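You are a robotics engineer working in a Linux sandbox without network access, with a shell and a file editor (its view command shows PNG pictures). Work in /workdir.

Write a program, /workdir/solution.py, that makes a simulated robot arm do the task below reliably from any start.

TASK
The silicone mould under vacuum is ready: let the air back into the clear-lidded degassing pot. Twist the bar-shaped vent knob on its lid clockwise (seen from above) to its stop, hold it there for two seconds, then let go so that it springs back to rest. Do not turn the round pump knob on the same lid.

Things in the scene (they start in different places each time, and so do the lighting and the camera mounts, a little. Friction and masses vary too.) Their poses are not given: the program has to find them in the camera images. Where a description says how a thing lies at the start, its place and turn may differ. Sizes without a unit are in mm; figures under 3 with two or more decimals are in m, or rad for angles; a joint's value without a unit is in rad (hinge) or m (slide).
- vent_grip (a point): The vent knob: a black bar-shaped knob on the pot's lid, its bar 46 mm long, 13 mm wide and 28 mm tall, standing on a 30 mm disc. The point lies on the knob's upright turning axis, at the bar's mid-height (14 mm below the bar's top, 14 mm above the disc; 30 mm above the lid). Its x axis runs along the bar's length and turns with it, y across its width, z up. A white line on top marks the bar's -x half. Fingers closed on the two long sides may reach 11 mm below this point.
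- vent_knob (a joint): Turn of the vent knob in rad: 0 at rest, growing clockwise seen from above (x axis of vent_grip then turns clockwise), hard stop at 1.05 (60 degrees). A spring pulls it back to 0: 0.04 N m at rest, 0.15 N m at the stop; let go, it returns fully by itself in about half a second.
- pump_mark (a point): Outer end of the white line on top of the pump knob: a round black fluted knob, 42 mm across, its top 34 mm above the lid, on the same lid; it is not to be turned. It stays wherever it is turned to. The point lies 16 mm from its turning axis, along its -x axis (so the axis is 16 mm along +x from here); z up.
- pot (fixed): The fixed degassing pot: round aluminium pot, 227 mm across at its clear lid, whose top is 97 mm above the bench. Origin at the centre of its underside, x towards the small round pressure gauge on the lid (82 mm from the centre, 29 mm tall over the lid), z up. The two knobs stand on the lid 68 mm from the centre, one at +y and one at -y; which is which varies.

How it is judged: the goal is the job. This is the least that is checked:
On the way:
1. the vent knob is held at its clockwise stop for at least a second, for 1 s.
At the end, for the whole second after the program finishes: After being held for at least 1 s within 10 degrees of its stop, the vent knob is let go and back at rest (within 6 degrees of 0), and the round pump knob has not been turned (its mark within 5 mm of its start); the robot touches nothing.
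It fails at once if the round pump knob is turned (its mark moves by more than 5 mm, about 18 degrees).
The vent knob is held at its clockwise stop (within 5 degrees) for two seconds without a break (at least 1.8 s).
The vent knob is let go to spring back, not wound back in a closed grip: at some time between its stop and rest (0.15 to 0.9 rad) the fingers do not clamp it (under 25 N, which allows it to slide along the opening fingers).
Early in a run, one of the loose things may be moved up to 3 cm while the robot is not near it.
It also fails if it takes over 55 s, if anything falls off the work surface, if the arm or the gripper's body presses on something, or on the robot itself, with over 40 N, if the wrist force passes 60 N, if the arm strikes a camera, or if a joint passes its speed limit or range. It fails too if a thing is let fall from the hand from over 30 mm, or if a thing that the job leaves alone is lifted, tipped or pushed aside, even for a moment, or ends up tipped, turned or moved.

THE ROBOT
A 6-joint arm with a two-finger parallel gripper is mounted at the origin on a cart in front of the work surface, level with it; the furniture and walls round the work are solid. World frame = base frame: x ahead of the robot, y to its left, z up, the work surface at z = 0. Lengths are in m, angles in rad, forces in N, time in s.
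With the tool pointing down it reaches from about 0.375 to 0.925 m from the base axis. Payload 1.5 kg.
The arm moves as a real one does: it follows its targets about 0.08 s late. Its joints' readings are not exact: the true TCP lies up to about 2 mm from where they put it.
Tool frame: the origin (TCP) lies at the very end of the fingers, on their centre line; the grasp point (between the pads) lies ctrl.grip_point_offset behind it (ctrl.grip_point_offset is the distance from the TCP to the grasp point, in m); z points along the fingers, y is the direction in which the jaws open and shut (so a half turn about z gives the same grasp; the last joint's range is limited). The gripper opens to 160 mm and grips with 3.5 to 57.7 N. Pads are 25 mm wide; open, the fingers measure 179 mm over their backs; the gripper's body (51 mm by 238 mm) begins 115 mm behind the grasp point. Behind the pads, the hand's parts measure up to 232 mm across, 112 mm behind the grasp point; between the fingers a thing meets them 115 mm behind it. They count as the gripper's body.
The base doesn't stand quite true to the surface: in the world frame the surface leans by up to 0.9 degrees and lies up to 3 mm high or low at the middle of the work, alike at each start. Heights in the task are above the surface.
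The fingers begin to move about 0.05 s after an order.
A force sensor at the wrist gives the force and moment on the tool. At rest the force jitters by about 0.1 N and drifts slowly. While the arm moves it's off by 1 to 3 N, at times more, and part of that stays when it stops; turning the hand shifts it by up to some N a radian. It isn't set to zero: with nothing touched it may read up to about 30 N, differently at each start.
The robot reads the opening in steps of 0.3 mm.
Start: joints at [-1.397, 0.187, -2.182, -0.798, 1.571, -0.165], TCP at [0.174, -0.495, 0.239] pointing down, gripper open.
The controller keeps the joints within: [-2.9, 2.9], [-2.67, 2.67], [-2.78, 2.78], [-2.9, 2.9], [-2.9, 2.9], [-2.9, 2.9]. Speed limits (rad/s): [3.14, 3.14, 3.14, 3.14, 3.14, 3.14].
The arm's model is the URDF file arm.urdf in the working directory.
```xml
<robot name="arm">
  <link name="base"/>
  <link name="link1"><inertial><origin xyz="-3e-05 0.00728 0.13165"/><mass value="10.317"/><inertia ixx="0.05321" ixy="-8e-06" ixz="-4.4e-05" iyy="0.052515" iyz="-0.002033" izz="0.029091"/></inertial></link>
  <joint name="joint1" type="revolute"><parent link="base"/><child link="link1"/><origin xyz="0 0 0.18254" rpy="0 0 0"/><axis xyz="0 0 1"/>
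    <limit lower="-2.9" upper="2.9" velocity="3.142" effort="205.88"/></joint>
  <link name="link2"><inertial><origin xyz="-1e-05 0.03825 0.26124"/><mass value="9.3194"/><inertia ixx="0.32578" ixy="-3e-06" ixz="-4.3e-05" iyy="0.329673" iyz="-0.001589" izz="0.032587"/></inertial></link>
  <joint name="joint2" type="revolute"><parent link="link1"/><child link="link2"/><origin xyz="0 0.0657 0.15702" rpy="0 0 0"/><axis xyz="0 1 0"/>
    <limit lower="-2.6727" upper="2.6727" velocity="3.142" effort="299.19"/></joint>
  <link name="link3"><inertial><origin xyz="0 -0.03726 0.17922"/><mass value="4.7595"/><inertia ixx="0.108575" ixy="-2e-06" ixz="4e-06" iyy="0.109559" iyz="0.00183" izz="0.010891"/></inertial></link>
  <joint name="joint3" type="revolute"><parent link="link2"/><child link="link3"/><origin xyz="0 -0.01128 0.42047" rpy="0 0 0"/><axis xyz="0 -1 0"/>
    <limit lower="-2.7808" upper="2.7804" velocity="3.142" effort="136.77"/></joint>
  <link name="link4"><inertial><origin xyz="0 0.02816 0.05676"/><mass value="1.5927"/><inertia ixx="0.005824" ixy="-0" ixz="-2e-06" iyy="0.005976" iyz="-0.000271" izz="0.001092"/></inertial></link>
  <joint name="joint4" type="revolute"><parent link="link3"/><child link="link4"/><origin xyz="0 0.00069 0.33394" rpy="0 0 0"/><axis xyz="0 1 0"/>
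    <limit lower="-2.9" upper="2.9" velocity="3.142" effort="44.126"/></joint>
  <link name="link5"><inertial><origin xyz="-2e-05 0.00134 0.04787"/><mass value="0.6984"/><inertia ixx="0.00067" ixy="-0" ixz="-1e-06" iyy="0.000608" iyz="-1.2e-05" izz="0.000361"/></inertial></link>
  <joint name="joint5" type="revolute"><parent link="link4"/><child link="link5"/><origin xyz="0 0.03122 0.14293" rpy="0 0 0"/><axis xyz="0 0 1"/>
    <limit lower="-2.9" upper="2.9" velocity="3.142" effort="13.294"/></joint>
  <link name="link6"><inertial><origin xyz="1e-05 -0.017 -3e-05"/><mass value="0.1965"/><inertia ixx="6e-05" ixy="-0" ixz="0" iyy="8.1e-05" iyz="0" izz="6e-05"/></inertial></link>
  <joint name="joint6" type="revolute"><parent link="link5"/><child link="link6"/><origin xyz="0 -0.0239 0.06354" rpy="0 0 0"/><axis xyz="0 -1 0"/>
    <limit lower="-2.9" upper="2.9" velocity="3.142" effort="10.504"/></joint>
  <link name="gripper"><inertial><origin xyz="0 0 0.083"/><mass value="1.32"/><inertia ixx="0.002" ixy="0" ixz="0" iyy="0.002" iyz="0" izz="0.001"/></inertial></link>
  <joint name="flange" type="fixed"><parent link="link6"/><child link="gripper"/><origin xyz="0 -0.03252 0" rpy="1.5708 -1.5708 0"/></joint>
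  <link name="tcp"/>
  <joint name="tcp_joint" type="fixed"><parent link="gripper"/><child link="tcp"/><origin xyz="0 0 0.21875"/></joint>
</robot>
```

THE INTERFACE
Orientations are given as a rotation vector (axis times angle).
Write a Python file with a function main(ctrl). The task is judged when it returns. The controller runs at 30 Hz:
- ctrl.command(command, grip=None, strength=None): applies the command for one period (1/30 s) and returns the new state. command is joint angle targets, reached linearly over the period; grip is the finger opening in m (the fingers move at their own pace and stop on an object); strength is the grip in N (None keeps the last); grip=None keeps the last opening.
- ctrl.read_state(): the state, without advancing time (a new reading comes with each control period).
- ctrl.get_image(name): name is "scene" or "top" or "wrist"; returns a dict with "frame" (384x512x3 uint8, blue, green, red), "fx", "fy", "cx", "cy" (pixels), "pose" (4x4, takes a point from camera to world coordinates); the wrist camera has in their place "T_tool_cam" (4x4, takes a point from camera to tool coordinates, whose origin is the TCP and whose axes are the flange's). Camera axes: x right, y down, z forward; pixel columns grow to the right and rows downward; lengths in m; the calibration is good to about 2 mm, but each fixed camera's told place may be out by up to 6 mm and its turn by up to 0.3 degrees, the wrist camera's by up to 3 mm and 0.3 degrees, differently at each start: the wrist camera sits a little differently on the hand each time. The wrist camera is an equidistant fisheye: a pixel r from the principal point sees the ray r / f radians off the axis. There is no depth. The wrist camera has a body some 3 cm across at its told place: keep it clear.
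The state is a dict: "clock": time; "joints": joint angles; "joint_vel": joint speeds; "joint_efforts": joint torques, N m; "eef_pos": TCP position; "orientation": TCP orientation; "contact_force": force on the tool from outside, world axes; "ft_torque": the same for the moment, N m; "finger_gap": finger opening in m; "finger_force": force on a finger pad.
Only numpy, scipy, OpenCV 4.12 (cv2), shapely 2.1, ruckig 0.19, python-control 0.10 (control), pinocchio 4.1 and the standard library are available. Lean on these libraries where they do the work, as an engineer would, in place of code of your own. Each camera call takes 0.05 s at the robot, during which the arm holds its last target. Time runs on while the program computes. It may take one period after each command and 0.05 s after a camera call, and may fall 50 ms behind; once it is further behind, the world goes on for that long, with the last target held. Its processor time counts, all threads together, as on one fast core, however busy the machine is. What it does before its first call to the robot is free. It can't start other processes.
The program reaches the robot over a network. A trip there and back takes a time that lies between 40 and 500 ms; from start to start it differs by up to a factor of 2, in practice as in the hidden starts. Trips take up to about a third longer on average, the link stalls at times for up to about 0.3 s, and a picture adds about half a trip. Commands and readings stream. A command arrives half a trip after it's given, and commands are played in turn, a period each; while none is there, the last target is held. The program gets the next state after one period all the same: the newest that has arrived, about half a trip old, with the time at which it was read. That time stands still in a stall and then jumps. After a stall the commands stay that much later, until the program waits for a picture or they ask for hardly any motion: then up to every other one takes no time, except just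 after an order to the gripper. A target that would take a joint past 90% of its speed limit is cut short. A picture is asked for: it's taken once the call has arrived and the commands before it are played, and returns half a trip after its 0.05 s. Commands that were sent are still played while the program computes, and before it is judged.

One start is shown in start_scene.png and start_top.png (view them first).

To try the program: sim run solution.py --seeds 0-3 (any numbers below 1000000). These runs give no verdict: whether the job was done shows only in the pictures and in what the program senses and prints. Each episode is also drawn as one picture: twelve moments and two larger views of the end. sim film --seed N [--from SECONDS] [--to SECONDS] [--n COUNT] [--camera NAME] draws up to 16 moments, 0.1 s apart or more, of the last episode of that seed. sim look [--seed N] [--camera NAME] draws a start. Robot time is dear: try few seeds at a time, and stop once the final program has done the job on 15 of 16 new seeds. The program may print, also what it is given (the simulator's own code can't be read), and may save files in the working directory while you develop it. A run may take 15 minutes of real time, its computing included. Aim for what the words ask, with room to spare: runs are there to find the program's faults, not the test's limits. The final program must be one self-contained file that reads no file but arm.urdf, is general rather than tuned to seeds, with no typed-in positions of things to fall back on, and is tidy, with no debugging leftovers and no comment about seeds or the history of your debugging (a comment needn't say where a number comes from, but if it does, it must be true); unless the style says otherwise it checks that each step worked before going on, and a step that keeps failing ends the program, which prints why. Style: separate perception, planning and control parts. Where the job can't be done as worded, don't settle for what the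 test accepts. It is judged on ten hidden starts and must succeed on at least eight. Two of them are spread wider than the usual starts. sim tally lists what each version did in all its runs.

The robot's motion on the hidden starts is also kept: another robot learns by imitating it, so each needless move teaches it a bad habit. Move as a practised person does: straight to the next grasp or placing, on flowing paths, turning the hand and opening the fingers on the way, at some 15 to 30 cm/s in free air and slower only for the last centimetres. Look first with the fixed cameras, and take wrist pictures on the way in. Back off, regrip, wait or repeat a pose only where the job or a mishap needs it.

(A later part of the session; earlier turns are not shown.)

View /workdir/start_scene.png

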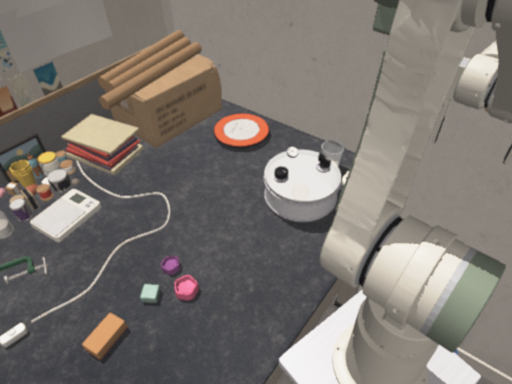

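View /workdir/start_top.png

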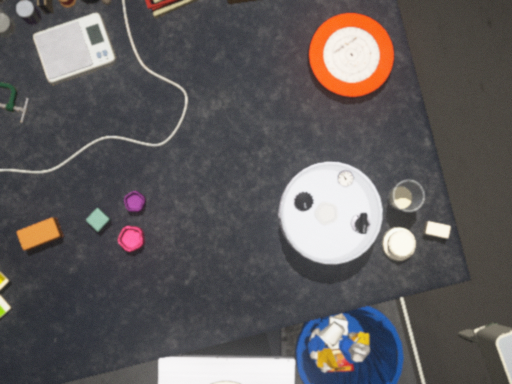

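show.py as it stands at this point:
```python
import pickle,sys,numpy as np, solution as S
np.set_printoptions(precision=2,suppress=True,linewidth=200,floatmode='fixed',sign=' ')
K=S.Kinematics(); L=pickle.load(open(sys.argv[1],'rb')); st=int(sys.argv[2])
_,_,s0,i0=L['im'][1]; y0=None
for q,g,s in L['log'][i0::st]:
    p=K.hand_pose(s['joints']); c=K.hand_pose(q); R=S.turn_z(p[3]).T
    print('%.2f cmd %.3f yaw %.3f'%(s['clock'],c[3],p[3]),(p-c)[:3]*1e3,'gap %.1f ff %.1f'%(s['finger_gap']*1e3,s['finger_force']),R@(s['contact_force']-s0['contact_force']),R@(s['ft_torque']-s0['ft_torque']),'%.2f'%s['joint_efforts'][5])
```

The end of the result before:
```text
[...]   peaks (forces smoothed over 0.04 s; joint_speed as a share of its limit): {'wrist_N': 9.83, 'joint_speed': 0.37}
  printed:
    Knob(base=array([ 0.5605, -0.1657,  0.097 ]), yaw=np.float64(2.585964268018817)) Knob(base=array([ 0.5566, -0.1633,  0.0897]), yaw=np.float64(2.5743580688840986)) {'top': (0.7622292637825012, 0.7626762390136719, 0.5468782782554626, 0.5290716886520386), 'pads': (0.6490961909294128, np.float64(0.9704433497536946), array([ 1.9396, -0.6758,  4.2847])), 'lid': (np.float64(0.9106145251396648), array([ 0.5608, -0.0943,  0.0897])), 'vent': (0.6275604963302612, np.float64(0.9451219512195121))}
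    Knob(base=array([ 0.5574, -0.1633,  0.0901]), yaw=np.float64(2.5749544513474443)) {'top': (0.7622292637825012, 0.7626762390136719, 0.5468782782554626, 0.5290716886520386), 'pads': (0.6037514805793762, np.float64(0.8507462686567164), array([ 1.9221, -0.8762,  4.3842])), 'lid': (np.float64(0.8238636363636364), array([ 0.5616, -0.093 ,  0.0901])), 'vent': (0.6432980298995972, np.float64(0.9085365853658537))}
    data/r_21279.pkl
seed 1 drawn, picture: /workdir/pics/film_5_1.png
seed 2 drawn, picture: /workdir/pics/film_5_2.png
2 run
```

```bash
cd /workdir; python3 show.py data/r_67640.pkl 4; python3 show.py data/r_21279.pkl 4
```

View /workdir/pics/film_5_1.png

```text
4.18 cmd 0.293 yaw 0.293 [-0.16 -0.05 -0.55] gap 64.1 ff 0.0 [-0.15 -0.57  0.10] [-0.04 -0.00 -0.00] -0.14
4.32 cmd 0.293 yaw 0.293 [-0.31  0.19  1.11] gap 64.1 ff 0.0 [-0.03 -0.38 -0.07] [-0.00  0.00 -0.01] -0.12
4.43 cmd 0.295 yaw 0.293 [-0.60  0.80  8.86] gap 64.1 ff 0.0 [-0.20 -0.27 -0.02] [-0.00  0.01  0.01] -0.14
4.58 cmd 0.298 yaw 0.293 [-1.19  1.88 23.17] gap 64.1 ff 0.0 [ 0.01 -0.43  0.07] [-0.01 -0.01  0.00] -0.14
4.68 cmd 0.301 yaw 0.294 [-1.29  3.23 40.99] gap 64.1 ff 0.0 [-0.23 -0.34  0.35] [-0.00  0.03  0.01] -0.13
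4.84 cmd 0.304 yaw 0.295 [-1.56  4.04 51.48] gap 64.1 ff 0.0 [ 0.05 -0.05  1.14] [ 0.00  0.00 -0.00] -0.15
4.98 cmd 0.306 yaw 0.298 [-1.64  3.68 47.36] gap 64.1 ff 0.0 [-0.67 -0.74  1.08] [-0.02  0.00  0.00] -0.15
5.10 cmd 0.307 yaw 0.300 [-1.92  2.78 34.69] gap 64.1 ff 0.0 [ 0.07 -0.10  0.08] [-0.02 -0.00 -0.00] -0.14
5.25 cmd 0.307 yaw 0.304 [-1.56  1.23 14.77] gap 64.1 ff 0.0 [-0.09 -0.04 -1.08] [-0.03 -0.01  0.01] -0.13
5.36 cmd 0.307 yaw 0.305 [-1.34  0.43  4.66] gap 64.1 ff 0.0 [-0.35 -0.83 -0.60] [-0.03  0.01  0.00] -0.13
5.49 cmd 0.307 yaw 0.307 [-0.37 -0.03 -0.03] gap 64.1 ff 0.0 [-0.07 -0.47 -0.35] [-0.02 -0.02  0.01] -0.14
5.64 cmd 0.307 yaw 0.307 [ 0.58 -0.06  0.41] gap 55.9 ff 0.0 [ 0.00 -0.35  0.44] [-0.02 -0.01  0.00] -0.12
5.78 cmd 0.307 yaw 0.307 [ 0.26 -0.03  0.15] gap 28.6 ff 0.0 [-0.23 -0.34  0.19] [-0.01  0.01 -0.00] -0.11
5.90 cmd 0.307 yaw 0.306 [ 0.24 -0.17  0.12] gap 13.0 ff 19.9 [-0.02 -1.09 -0.30] [-0.01 -0.06 -0.08] -0.16
6.03 cmd 0.307 yaw 0.306 [ 0.24 -0.18  0.12] gap 13.0 ff 19.9 [ 0.12 -1.38 -0.06] [-0.05 -0.09 -0.09] -0.13
6.16 cmd 0.307 yaw 0.306 [ 0.23 -0.17  0.12] gap 13.0 ff 19.9 [ 0.60 -1.52 -0.40] [-0.11 -0.17 -0.08] -0.13
6.29 cmd 0.307 yaw 0.306 [ 0.23 -0.17  0.12] gap 13.0 ff 19.9 [ 1.07 -1.67 -1.08] [-0.17 -0.32 -0.09] -0.13
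6.43 cmd 0.307 yaw 0.306 [ 0.23 -0.17  0.13] gap 13.0 ff 19.9 [ 1.47 -1.78 -1.31] [-0.22 -0.40 -0.10] -0.13
6.58 cmd 0.299 yaw 0.306 [ 0.22 -0.17  0.13] gap 13.0 ff 19.9 [ 1.56 -1.94 -1.55] [-0.26 -0.46 -0.10] -0.14
6.70 cmd 0.248 yaw 0.306 [ 0.22 -0.17  0.13] gap 13.0 ff 19.9 [ 1.83 -2.11 -1.81] [-0.28 -0.52 -0.09] -0.11
6.85 cmd 0.138 yaw 0.306 [ 0.22 -0.17  0.13] gap 13.0 ff 19.9 [ 2.09 -2.15 -2.00] [-0.29 -0.57 -0.09] 0.09
6.97 cmd -0.012 yaw 0.298 [ 0.20 -0.17  0.13] gap 13.0 ff 19.9 [ 2.40 -2.24 -1.93] [-0.33 -0.63  0.06] 0.32
7.11 cmd -0.168 yaw 0.246 [ 0.18 -0.12  0.14] gap 13.0 ff 19.9 [ 2.56 -1.74 -1.72] [-0.26 -0.60  0.07] 0.37
7.20 cmd -0.324 yaw 0.177 [ 0.16 -0.06  0.13] gap 13.0 ff 19.9 [ 2.30 -1.82 -1.86] [-0.15 -0.56  0.07] 0.37
7.37 cmd -0.474 yaw -0.001 [ 0.13  0.11  0.13] gap 13.0 ff 19.9 [ 2.28 -1.82 -0.82] [ 0.05 -0.46  0.09] 0.31
7.49 cmd -0.584 yaw -0.146 [ 0.14  0.25  0.13] gap 13.0 ff 19.9 [ 3.00 -1.42 -0.62] [ 0.19 -0.41  0.13] 0.34
7.62 cmd -0.635 yaw -0.302 [ 0.16  0.39  0.13] gap 13.0 ff 19.9 [ 2.83 -1.10 -1.28] [ 0.32 -0.37  0.14] 0.32
7.78 cmd -0.643 yaw -0.465 [ 0.20  0.55  0.13] gap 13.0 ff 19.9 [ 3.81 -0.57 -1.07] [ 0.49 -0.38  0.19] 0.34
7.89 cmd -0.645 yaw -0.559 [ 0.23  0.63  0.14] gap 13.0 ff 19.9 [ 4.15  0.17 -2.04] [ 0.61 -0.42  0.19] 0.26
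8.03 cmd -0.659 yaw -0.625 [ 0.26  0.69  0.14] gap 13.0 ff 20.0 [ 4.18  0.55 -2.17] [ 0.71 -0.44  0.20] 0.20
8.18 cmd -0.679 yaw -0.641 [ 0.27  0.70  0.14] gap 13.0 ff 20.0 [ 4.31  0.99 -2.18] [ 0.81 -0.42  0.20] 0.28
8.30 cmd -0.699 yaw -0.646 [ 0.27  0.69  0.15] gap 13.0 ff 20.0 [ 4.07  1.47 -2.25] [ 0.96 -0.37  0.19] 0.32
8.43 cmd -0.718 yaw -0.659 [ 0.27  0.70  0.15] gap 13.0 ff 20.0 [ 4.41  2.16 -2.71] [ 1.15 -0.42  0.21] 0.31
8.53 cmd -0.738 yaw -0.675 [ 0.27  0.70  0.14] gap 13.0 ff 20.0 [ 4.25  2.68 -2.91] [ 1.28 -0.41  0.21] 0.31
8.72 cmd -0.758 yaw -0.702 [ 0.28  0.72  0.14] gap 13.0 ff 20.0 [ 4.41  2.92 -3.24] [ 1.35 -0.39  0.22] 0.33
8.85 cmd -0.778 yaw -0.722 [ 0.29  0.74  0.15] gap 13.0 ff 20.0 [ 4.55  3.12 -3.22] [ 1.38 -0.41  0.23] 0.30
8.95 cmd -0.798 yaw -0.736 [ 0.30  0.75  0.15] gap 13.0 ff 20.0 [ 4.37  3.20 -3.49] [ 1.41 -0.39  0.22] 0.30
9.03 cmd -0.817 yaw -0.749 [ 0.30  0.76  0.15] gap 13.0 ff 20.0 [ 4.67  3.32 -3.64] [ 1.43 -0.39  0.23] 0.30
9.22 cmd -0.837 yaw -0.773 [ 0.26  0.75  0.13] gap 13.0 ff 20.1 [ 4.21  3.45 -3.07] [ 1.35 -0.35  0.59] 0.67
9.37 cmd -0.857 yaw -0.794 [ 0.20  0.78  0.11] gap 13.3 ff 20.5 [ 3.56  3.17 -2.70] [ 1.28 -0.25  0.68] 0.76
9.49 cmd -0.877 yaw -0.809 [ 0.16  0.81  0.10] gap 13.6 ff 20.8 [ 2.78  3.32 -2.56] [ 1.24 -0.10  0.75] 0.80
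9.65 cmd -0.891 yaw -0.833 [ 0.07  0.88  0.08] gap 14.0 ff 21.3 [ 1.97  3.36 -1.36] [ 1.25  0.13  0.79] 0.87
9.74 cmd -0.893 yaw -0.847 [ 0.03  0.91  0.07] gap 14.3 ff 21.7 [ 1.23  3.36 -0.55] [ 1.22  0.30  0.82] 0.90
9.89 cmd -0.893 yaw -0.870 [-0.05  0.98  0.05] gap 15.0 ff 22.3 [ 0.03  2.56  0.30] [ 1.09  0.65  0.87] 0.95
10.03 cmd -0.893 yaw -0.886 [-0.09  1.03  0.04] gap 15.0 ff 22.8 [-0.93  2.71  0.59] [ 1.10  0.80  0.92] 0.93
10.17 cmd -0.893 yaw -0.891 [-0.11  1.05  0.02] gap 15.3 ff 23.0 [-1.82  2.75  1.43] [ 1.10  1.01  0.92] 0.97
10.30 cmd -0.893 yaw -0.891 [-0.11  1.04  0.03] gap 15.3 ff 23.0 [-1.80  2.76  1.34] [ 1.10  1.02  0.92] 0.97
10.43 cmd -0.893 yaw -0.891 [-0.11  1.04  0.03] gap 15.3 ff 23.0 [-1.78  2.79  1.43] [ 1.10  1.02  0.92] 0.96
10.57 cmd -0.893 yaw -0.891 [-0.11  1.04  0.02] gap 15.3 ff 23.0 [-1.81  2.77  1.30] [ 1.10  1.01  0.91] 0.97
10.71 cmd -0.893 yaw -0.891 [-0.11  1.04  0.02] gap 15.3 ff 23.0 [-1.79  2.82  1.35] [ 1.09  1.02  0.92] 0.99
10.82 cmd -0.893 yaw -0.891 [-0.11  1.04  0.03] gap 15.3 ff 23.0 [-1.85  2.72  1.31] [ 1.10  1.02  0.91] 1.00
10.95 cmd -0.893 yaw -0.891 [-0.11  1.04  0.03] gap 15.3 ff 23.0 [-1.82  2.80  1.40] [ 1.09  1.02  0.92] 1.00
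11.12 cmd -0.893 yaw -0.891 [-0.11  1.04  0.03] gap 15.3 ff 23.0 [-1.76  2.76  1.39] [ 1.10  1.02  0.91] 0.97
11.25 cmd -0.893 yaw -0.891 [-0.11  1.04  0.02] gap 15.3 ff 23.0 [-1.79  2.79  1.40] [ 1.09  1.02  0.91] 1.01
11.38 cmd -0.893 yaw -0.899 [-0.81  0.37 -0.47] gap 24.9 ff 1.8 [-2.51  1.01  1.16] [ 0.58  1.02  0.16] 0.14
11.52 cmd -0.893 yaw -0.899 [-1.41 -2.00 -0.77] gap 50.5 ff 0.0 [ 0.94 -0.83 -0.30] [ 0.12  0.11  0.06] -0.12
11.63 cmd -0.893 yaw -0.898 [-1.19 -2.37 -0.61] gap 62.7 ff 0.0 [ 1.47 -1.45 -0.06] [ 0.06  0.02  0.09] -0.14
11.76 cmd -0.893 yaw -0.897 [-0.76 -1.91 -0.30] gap 63.8 ff 0.0 [ 1.84 -1.16  0.22] [ 0.07 -0.01  0.10] -0.15
11.92 cmd -0.893 yaw -0.896 [-0.43 -1.53 -0.15] gap 64.1 ff 0.0 [ 1.59 -1.38  0.04] [ 0.05  0.00  0.09] -0.13
12.04 cmd -0.893 yaw -0.895 [-0.18 -1.37 -0.01] gap 64.1 ff 0.0 [ 1.81 -1.29  0.05] [ 0.06  0.01  0.08] -0.14
12.18 cmd -0.893 yaw -0.895 [-0.09 -1.26 -1.73] gap 64.1 ff 0.0 [ 1.66 -1.40  0.01] [ 0.06  0.02  0.09] -0.12
12.23 cmd -0.893 yaw -0.895 [-0.05 -1.26 -9.44] gap 64.1 ff 0.0 [ 1.65 -1.38  0.03] [ 0.06  0.00  0.08] -0.14
12.43 cmd -0.893 yaw -0.895 [  0.01  -1.20 -23.82] gap 64.1 ff 0.0 [ 1.76 -1.46  0.08] [ 0.05 -0.01  0.08] -0.13
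12.58 cmd -0.893 yaw -0.895 [ -0.75  -1.12 -39.65] gap 64.1 ff 0.0 [ 1.50 -1.03 -0.80] [ 0.07  0.01  0.08] -0.16
12.70 cmd -0.893 yaw -0.895 [ -0.71  -1.12 -46.84] gap 64.1 ff 0.0 [ 1.53 -1.51  0.10] [ 0.07  0.01  0.08] -0.12
12.84 cmd -0.893 yaw -0.895 [  0.05  -1.00 -38.40] gap 64.1 ff 0.0 [ 1.55 -0.90  0.13] [ 0.06  0.01  0.09] -0.13
12.97 cmd -0.893 yaw -0.894 [  2.40  -1.05 -23.95] gap 64.1 ff 0.0 [ 1.91 -0.60  3.61] [ 0.11 -0.04  0.09] -0.14
3.32 cmd -0.556 yaw -0.556 [-0.17  0.07 -0.37] gap 64.1 ff 0.0 [ 0.20 -0.34  0.21] [-0.03 -0.02 -0.00] 0.14
3.43 cmd -0.556 yaw -0.556 [-0.11  0.06  1.35] gap 64.1 ff 0.0 [ 0.07 -0.03  0.03] [-0.01 -0.01 -0.01] 0.14
3.58 cmd -0.557 yaw -0.556 [ 0.33 -0.26  9.10] gap 64.1 ff 0.0 [ 0.06 -0.07  0.12] [-0.01 -0.00  0.00] 0.12
3.72 cmd -0.559 yaw -0.556 [ 1.76 -1.02 24.00] gap 64.1 ff 0.0 [-0.25 -0.39  0.24] [-0.02  0.02 -0.01] 0.15
3.85 cmd -0.562 yaw -0.557 [ 3.78 -2.09 38.60] gap 64.1 ff 0.0 [-0.13 -0.06  1.74] [-0.01 -0.02 -0.01] 0.14
3.99 cmd -0.565 yaw -0.559 [ 2.66 -1.70 40.51] gap 64.1 ff 0.0 [-0.02  0.53  0.36] [-0.01  0.00 -0.01] 0.14
4.09 cmd -0.567 yaw -0.561 [ 2.33 -1.64 37.99] gap 64.1 ff 0.0 [ 0.49 -0.12  0.10] [ 0.00 -0.01  0.00] 0.14
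4.18 cmd -0.567 yaw -0.563 [ 1.51 -1.31 28.86] gap 64.1 ff 0.0 [-1.12 -0.35  0.23] [ 0.00 -0.01 -0.01] 0.14
4.38 cmd -0.567 yaw -0.567 [-0.43 -0.44  6.36] gap 64.1 ff 0.0 [-0.42 -0.27 -0.58] [-0.01 -0.01 -0.01] 0.18
4.52 cmd -0.567 yaw -0.568 [-0.21 -0.49  0.46] gap 64.1 ff 0.0 [-0.26  0.08  0.17] [ 0.00 -0.02 -0.01] 0.14
4.66 cmd -0.567 yaw -0.568 [ 0.31 -0.70  0.31] gap 63.1 ff 0.0 [-0.16  0.07  0.56] [ 0.00 -0.00 -0.00] 0.13
4.73 cmd -0.567 yaw -0.568 [ 0.28 -0.78  0.26] gap 52.9 ff 0.0 [ 0.11  0.00  0.32] [-0.03 -0.01 -0.01] 0.15
4.89 cmd -0.567 yaw -0.568 [ 0.13 -0.38  0.11] gap 22.2 ff 0.0 [ 0.10 -0.04  0.10] [ 0.01 -0.00 -0.02] 0.12
5.05 cmd -0.567 yaw -0.568 [ 0.24 -0.02  0.09] gap 13.0 ff 19.9 [ 0.50 -0.11 -0.29] [ 0.16 -0.13 -0.06] -0.02
5.18 cmd -0.567 yaw -0.568 [ 0.24 -0.01  0.09] gap 13.0 ff 19.9 [ 0.96 -0.17 -0.58] [ 0.14 -0.22 -0.07] -0.13
5.32 cmd -0.567 yaw -0.568 [ 0.24 -0.01  0.10] gap 13.0 ff 19.9 [ 1.53 -0.06 -1.21] [ 0.14 -0.35 -0.07] -0.21
5.44 cmd -0.567 yaw -0.568 [ 0.23 -0.01  0.10] gap 13.0 ff 19.9 [ 1.90 -0.08 -1.61] [ 0.15 -0.47 -0.07] -0.21
5.58 cmd -0.567 yaw -0.568 [ 0.23 -0.01  0.10] gap 13.0 ff 19.9 [ 2.19 -0.10 -1.89] [ 0.16 -0.56 -0.07] -0.21
5.67 cmd -0.575 yaw -0.567 [ 0.23 -0.00  0.11] gap 13.0 ff 19.9 [ 2.44 -0.15 -2.17] [ 0.16 -0.61 -0.07] -0.22
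5.81 cmd -0.626 yaw -0.567 [ 0.22 -0.00  0.10] gap 13.0 ff 19.9 [ 2.75 -0.09 -2.43] [ 0.17 -0.68 -0.07] -0.21
5.97 cmd -0.736 yaw -0.569 [ 0.22  0.00  0.11] gap 13.0 ff 19.9 [ 3.01 -0.06 -2.72] [ 0.18 -0.75 -0.04] 0.16
6.12 cmd -0.886 yaw -0.602 [ 0.21  0.02  0.11] gap 13.0 ff 19.9 [ 3.20 -0.02 -2.82] [ 0.20 -0.77  0.06] 0.23
6.23 cmd -1.042 yaw -0.647 [ 0.22  0.04  0.10] gap 13.0 ff 19.9 [ 3.31  0.06 -2.99] [ 0.23 -0.77  0.07] 0.40
6.37 cmd -1.198 yaw -0.763 [ 0.24  0.09  0.11] gap 13.0 ff 19.9 [ 2.73  1.01 -3.07] [ 0.35 -0.75  0.08] 0.34
6.50 cmd -1.349 yaw -0.913 [ 0.27  0.14  0.11] gap 13.0 ff 19.9 [ 3.64  1.03 -3.13] [ 0.50 -0.74  0.10] 0.33
6.64 cmd -1.458 yaw -1.079 [ 0.32  0.20  0.11] gap 13.0 ff 19.9 [ 3.50  1.54 -4.03] [ 0.71 -0.72  0.12] 0.31
6.78 cmd -1.510 yaw -1.244 [ 0.38  0.24  0.12] gap 13.0 ff 19.9 [ 3.58  3.45 -4.49] [ 0.94 -0.68  0.15] 0.32
6.88 cmd -1.517 yaw -1.344 [ 0.42  0.27  0.12] gap 13.0 ff 19.9 [ 3.69  4.01 -3.82] [ 1.10 -0.65  0.15] 0.24
7.04 cmd -1.520 yaw -1.471 [ 0.47  0.30  0.12] gap 13.0 ff 19.9 [ 3.02  4.74 -5.25] [ 1.32 -0.58  0.17] 0.20
7.16 cmd -1.533 yaw -1.507 [ 0.48  0.30  0.12] gap 13.0 ff 19.9 [ 3.21  5.15 -5.46] [ 1.41 -0.56  0.16] 0.22
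7.32 cmd -1.553 yaw -1.516 [ 0.48  0.30  0.12] gap 13.0 ff 19.9 [ 3.20  4.76 -5.66] [ 1.43 -0.56  0.16] 0.29
7.44 cmd -1.573 yaw -1.524 [ 0.49  0.30  0.12] gap 13.0 ff 19.9 [ 3.23  5.11 -5.60] [ 1.45 -0.55  0.16] 0.32
7.58 cmd -1.593 yaw -1.542 [ 0.50  0.30  0.12] gap 13.0 ff 19.9 [ 3.18  5.38 -5.60] [ 1.48 -0.52  0.18] 0.33
7.72 cmd -1.612 yaw -1.562 [ 0.50  0.31  0.12] gap 13.0 ff 19.9 [ 3.16  5.54 -6.22] [ 1.51 -0.50  0.17] 0.32
7.85 cmd -1.632 yaw -1.582 [ 0.51  0.31  0.12] gap 13.0 ff 19.9 [ 3.17  5.45 -6.13] [ 1.55 -0.49  0.19] 0.29
7.99 cmd -1.652 yaw -1.603 [ 0.52  0.32  0.12] gap 13.0 ff 19.9 [ 2.94  5.85 -6.39] [ 1.64 -0.49  0.19] 0.31
8.07 cmd -1.672 yaw -1.615 [ 0.53  0.32  0.12] gap 13.0 ff 19.9 [ 2.75  5.90 -6.00] [ 1.64 -0.47  0.18] 0.29
8.25 cmd -1.692 yaw -1.636 [ 0.52  0.35  0.11] gap 13.0 ff 20.0 [ 2.95  6.18 -6.83] [ 1.68 -0.44  0.46] 0.57
8.38 cmd -1.712 yaw -1.655 [ 0.52  0.38  0.09] gap 13.3 ff 20.3 [ 2.78  6.39 -6.75] [ 1.70 -0.44  0.61] 0.74
8.53 cmd -1.731 yaw -1.675 [ 0.52  0.46  0.07] gap 13.6 ff 20.7 [ 2.30  6.61 -6.75] [ 1.68 -0.39  0.67] 0.82
8.65 cmd -1.751 yaw -1.693 [ 0.53  0.54  0.07] gap 14.0 ff 21.2 [ 2.62  6.16 -6.58] [ 1.63 -0.35  0.74] 0.85
8.74 cmd -1.765 yaw -1.706 [ 0.52  0.59  0.07] gap 14.0 ff 21.5 [ 2.19  6.24 -6.72] [ 1.62 -0.32  0.77] 0.87
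8.90 cmd -1.767 yaw -1.729 [ 0.54  0.72  0.06] gap 14.7 ff 22.0 [ 1.32  5.81 -5.96] [ 1.50 -0.24  0.80] 0.91
9.02 cmd -1.767 yaw -1.745 [ 0.55  0.82  0.05] gap 15.0 ff 22.4 [ 1.19  5.30 -5.55] [ 1.44 -0.18  0.83] 0.92
9.18 cmd -1.767 yaw -1.757 [ 0.55  0.88  0.04] gap 15.0 ff 22.8 [ 1.07  5.16 -5.29] [ 1.37 -0.13  0.84] 0.95
9.32 cmd -1.767 yaw -1.758 [ 0.55  0.88  0.05] gap 15.0 ff 22.9 [ 1.15  5.08 -5.34] [ 1.39 -0.13  0.84] 0.96
9.39 cmd -1.767 yaw -1.758 [ 0.56  0.88  0.05] gap 15.0 ff 22.9 [ 1.11  5.26 -5.32] [ 1.40 -0.14  0.85] 0.99
9.59 cmd -1.767 yaw -1.758 [ 0.56  0.89  0.05] gap 15.0 ff 22.9 [ 1.15  5.14 -5.36] [ 1.40 -0.14  0.85] 0.97
9.62 cmd -1.767 yaw -1.758 [ 0.56  0.88  0.05] gap 15.0 ff 22.9 [ 1.12  5.19 -5.39] [ 1.39 -0.14  0.85] 0.96
9.85 cmd -1.767 yaw -1.758 [ 0.55  0.88  0.05] gap 15.0 ff 22.9 [ 1.18  5.18 -5.34] [ 1.40 -0.14  0.85] 0.96
9.93 cmd -1.767 yaw -1.758 [ 0.56  0.89  0.05] gap 15.0 ff 22.9 [ 1.13  5.16 -5.35] [ 1.40 -0.14  0.85] 0.97
10.10 cmd -1.767 yaw -1.758 [ 0.56  0.88  0.05] gap 15.0 ff 22.9 [ 1.09  5.09 -5.43] [ 1.40 -0.14  0.85] 0.97
10.25 cmd -1.767 yaw -1.758 [ 0.56  0.88  0.05] gap 15.0 ff 22.9 [ 1.18  5.18 -5.42] [ 1.41 -0.14  0.86] 0.99
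10.37 cmd -1.767 yaw -1.758 [ 0.55  0.89  0.05] gap 15.0 ff 22.9 [ 1.12  5.13 -5.32] [ 1.40 -0.14  0.85] 0.98
10.52 cmd -1.767 yaw -1.766 [ 0.05  0.82  0.01] gap 30.7 ff 1.0 [-0.34  0.11  0.00] [ 0.20  0.08  0.08] 0.20
10.65 cmd -1.767 yaw -1.767 [-0.42  0.16 -0.07] gap 56.9 ff 0.0 [ 0.23 -0.00 -0.14] [ 0.13 -0.17  0.03] 0.13
10.78 cmd -1.767 yaw -1.767 [-0.43  0.27 -0.11] gap 63.4 ff 0.0 [ 0.33 -0.17  0.01] [ 0.12 -0.18  0.02] 0.14
10.91 cmd -1.767 yaw -1.767 [-0.41  0.32 -0.11] gap 64.1 ff 0.0 [ 0.36 -0.08 -0.08] [ 0.13 -0.17  0.03] 0.14
10.98 cmd -1.767 yaw -1.767 [-0.46  0.03 -0.08] gap 64.1 ff 0.0 [ 0.88 -0.06 -0.01] [ 0.12 -0.23  0.02] 0.14
11.17 cmd -1.767 yaw -1.767 [-0.44  0.11 -0.10] gap 64.1 ff 0.0 [ 0.58 -0.17  0.07] [ 0.12 -0.19  0.03] 0.15
11.28 cmd -1.767 yaw -1.767 [-0.49 -0.02 -1.87] gap 64.1 ff 0.0 [ 0.55 -0.23  0.18] [ 0.12 -0.20  0.02] 0.13
11.45 cmd -1.767 yaw -1.767 [-0.53 -0.14 -9.61] gap 64.1 ff 0.0 [ 0.68 -0.15  0.03] [ 0.13 -0.20  0.02] 0.15
11.56 cmd -1.767 yaw -1.767 [ -0.69  -0.12 -23.96] gap 64.1 ff 0.0 [ 0.63 -0.07 -0.05] [ 0.14 -0.20  0.03] 0.13
11.72 cmd -1.767 yaw -1.767 [ -2.01   0.58 -38.14] gap 64.1 ff 0.0 [ 0.21 -0.19 -0.81] [ 0.12 -0.19  0.03] 0.08
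11.86 cmd -1.767 yaw -1.767 [ -1.01   0.22 -40.34] gap 64.1 ff 0.0 [ 0.85  0.07 -0.50] [ 0.14 -0.21  0.03] 0.08
11.98 cmd -1.767 yaw -1.767 [ -0.51   0.02 -32.89] gap 64.1 ff 0.0 [ 0.36 -0.57  0.35] [ 0.12 -0.20  0.01] 0.08
12.11 cmd -1.767 yaw -1.767 [ -0.05  -0.17 -18.51] gap 64.1 ff 0.0 [ 0.48 -0.29 -0.01] [ 0.12 -0.20  0.03] 0.05
```

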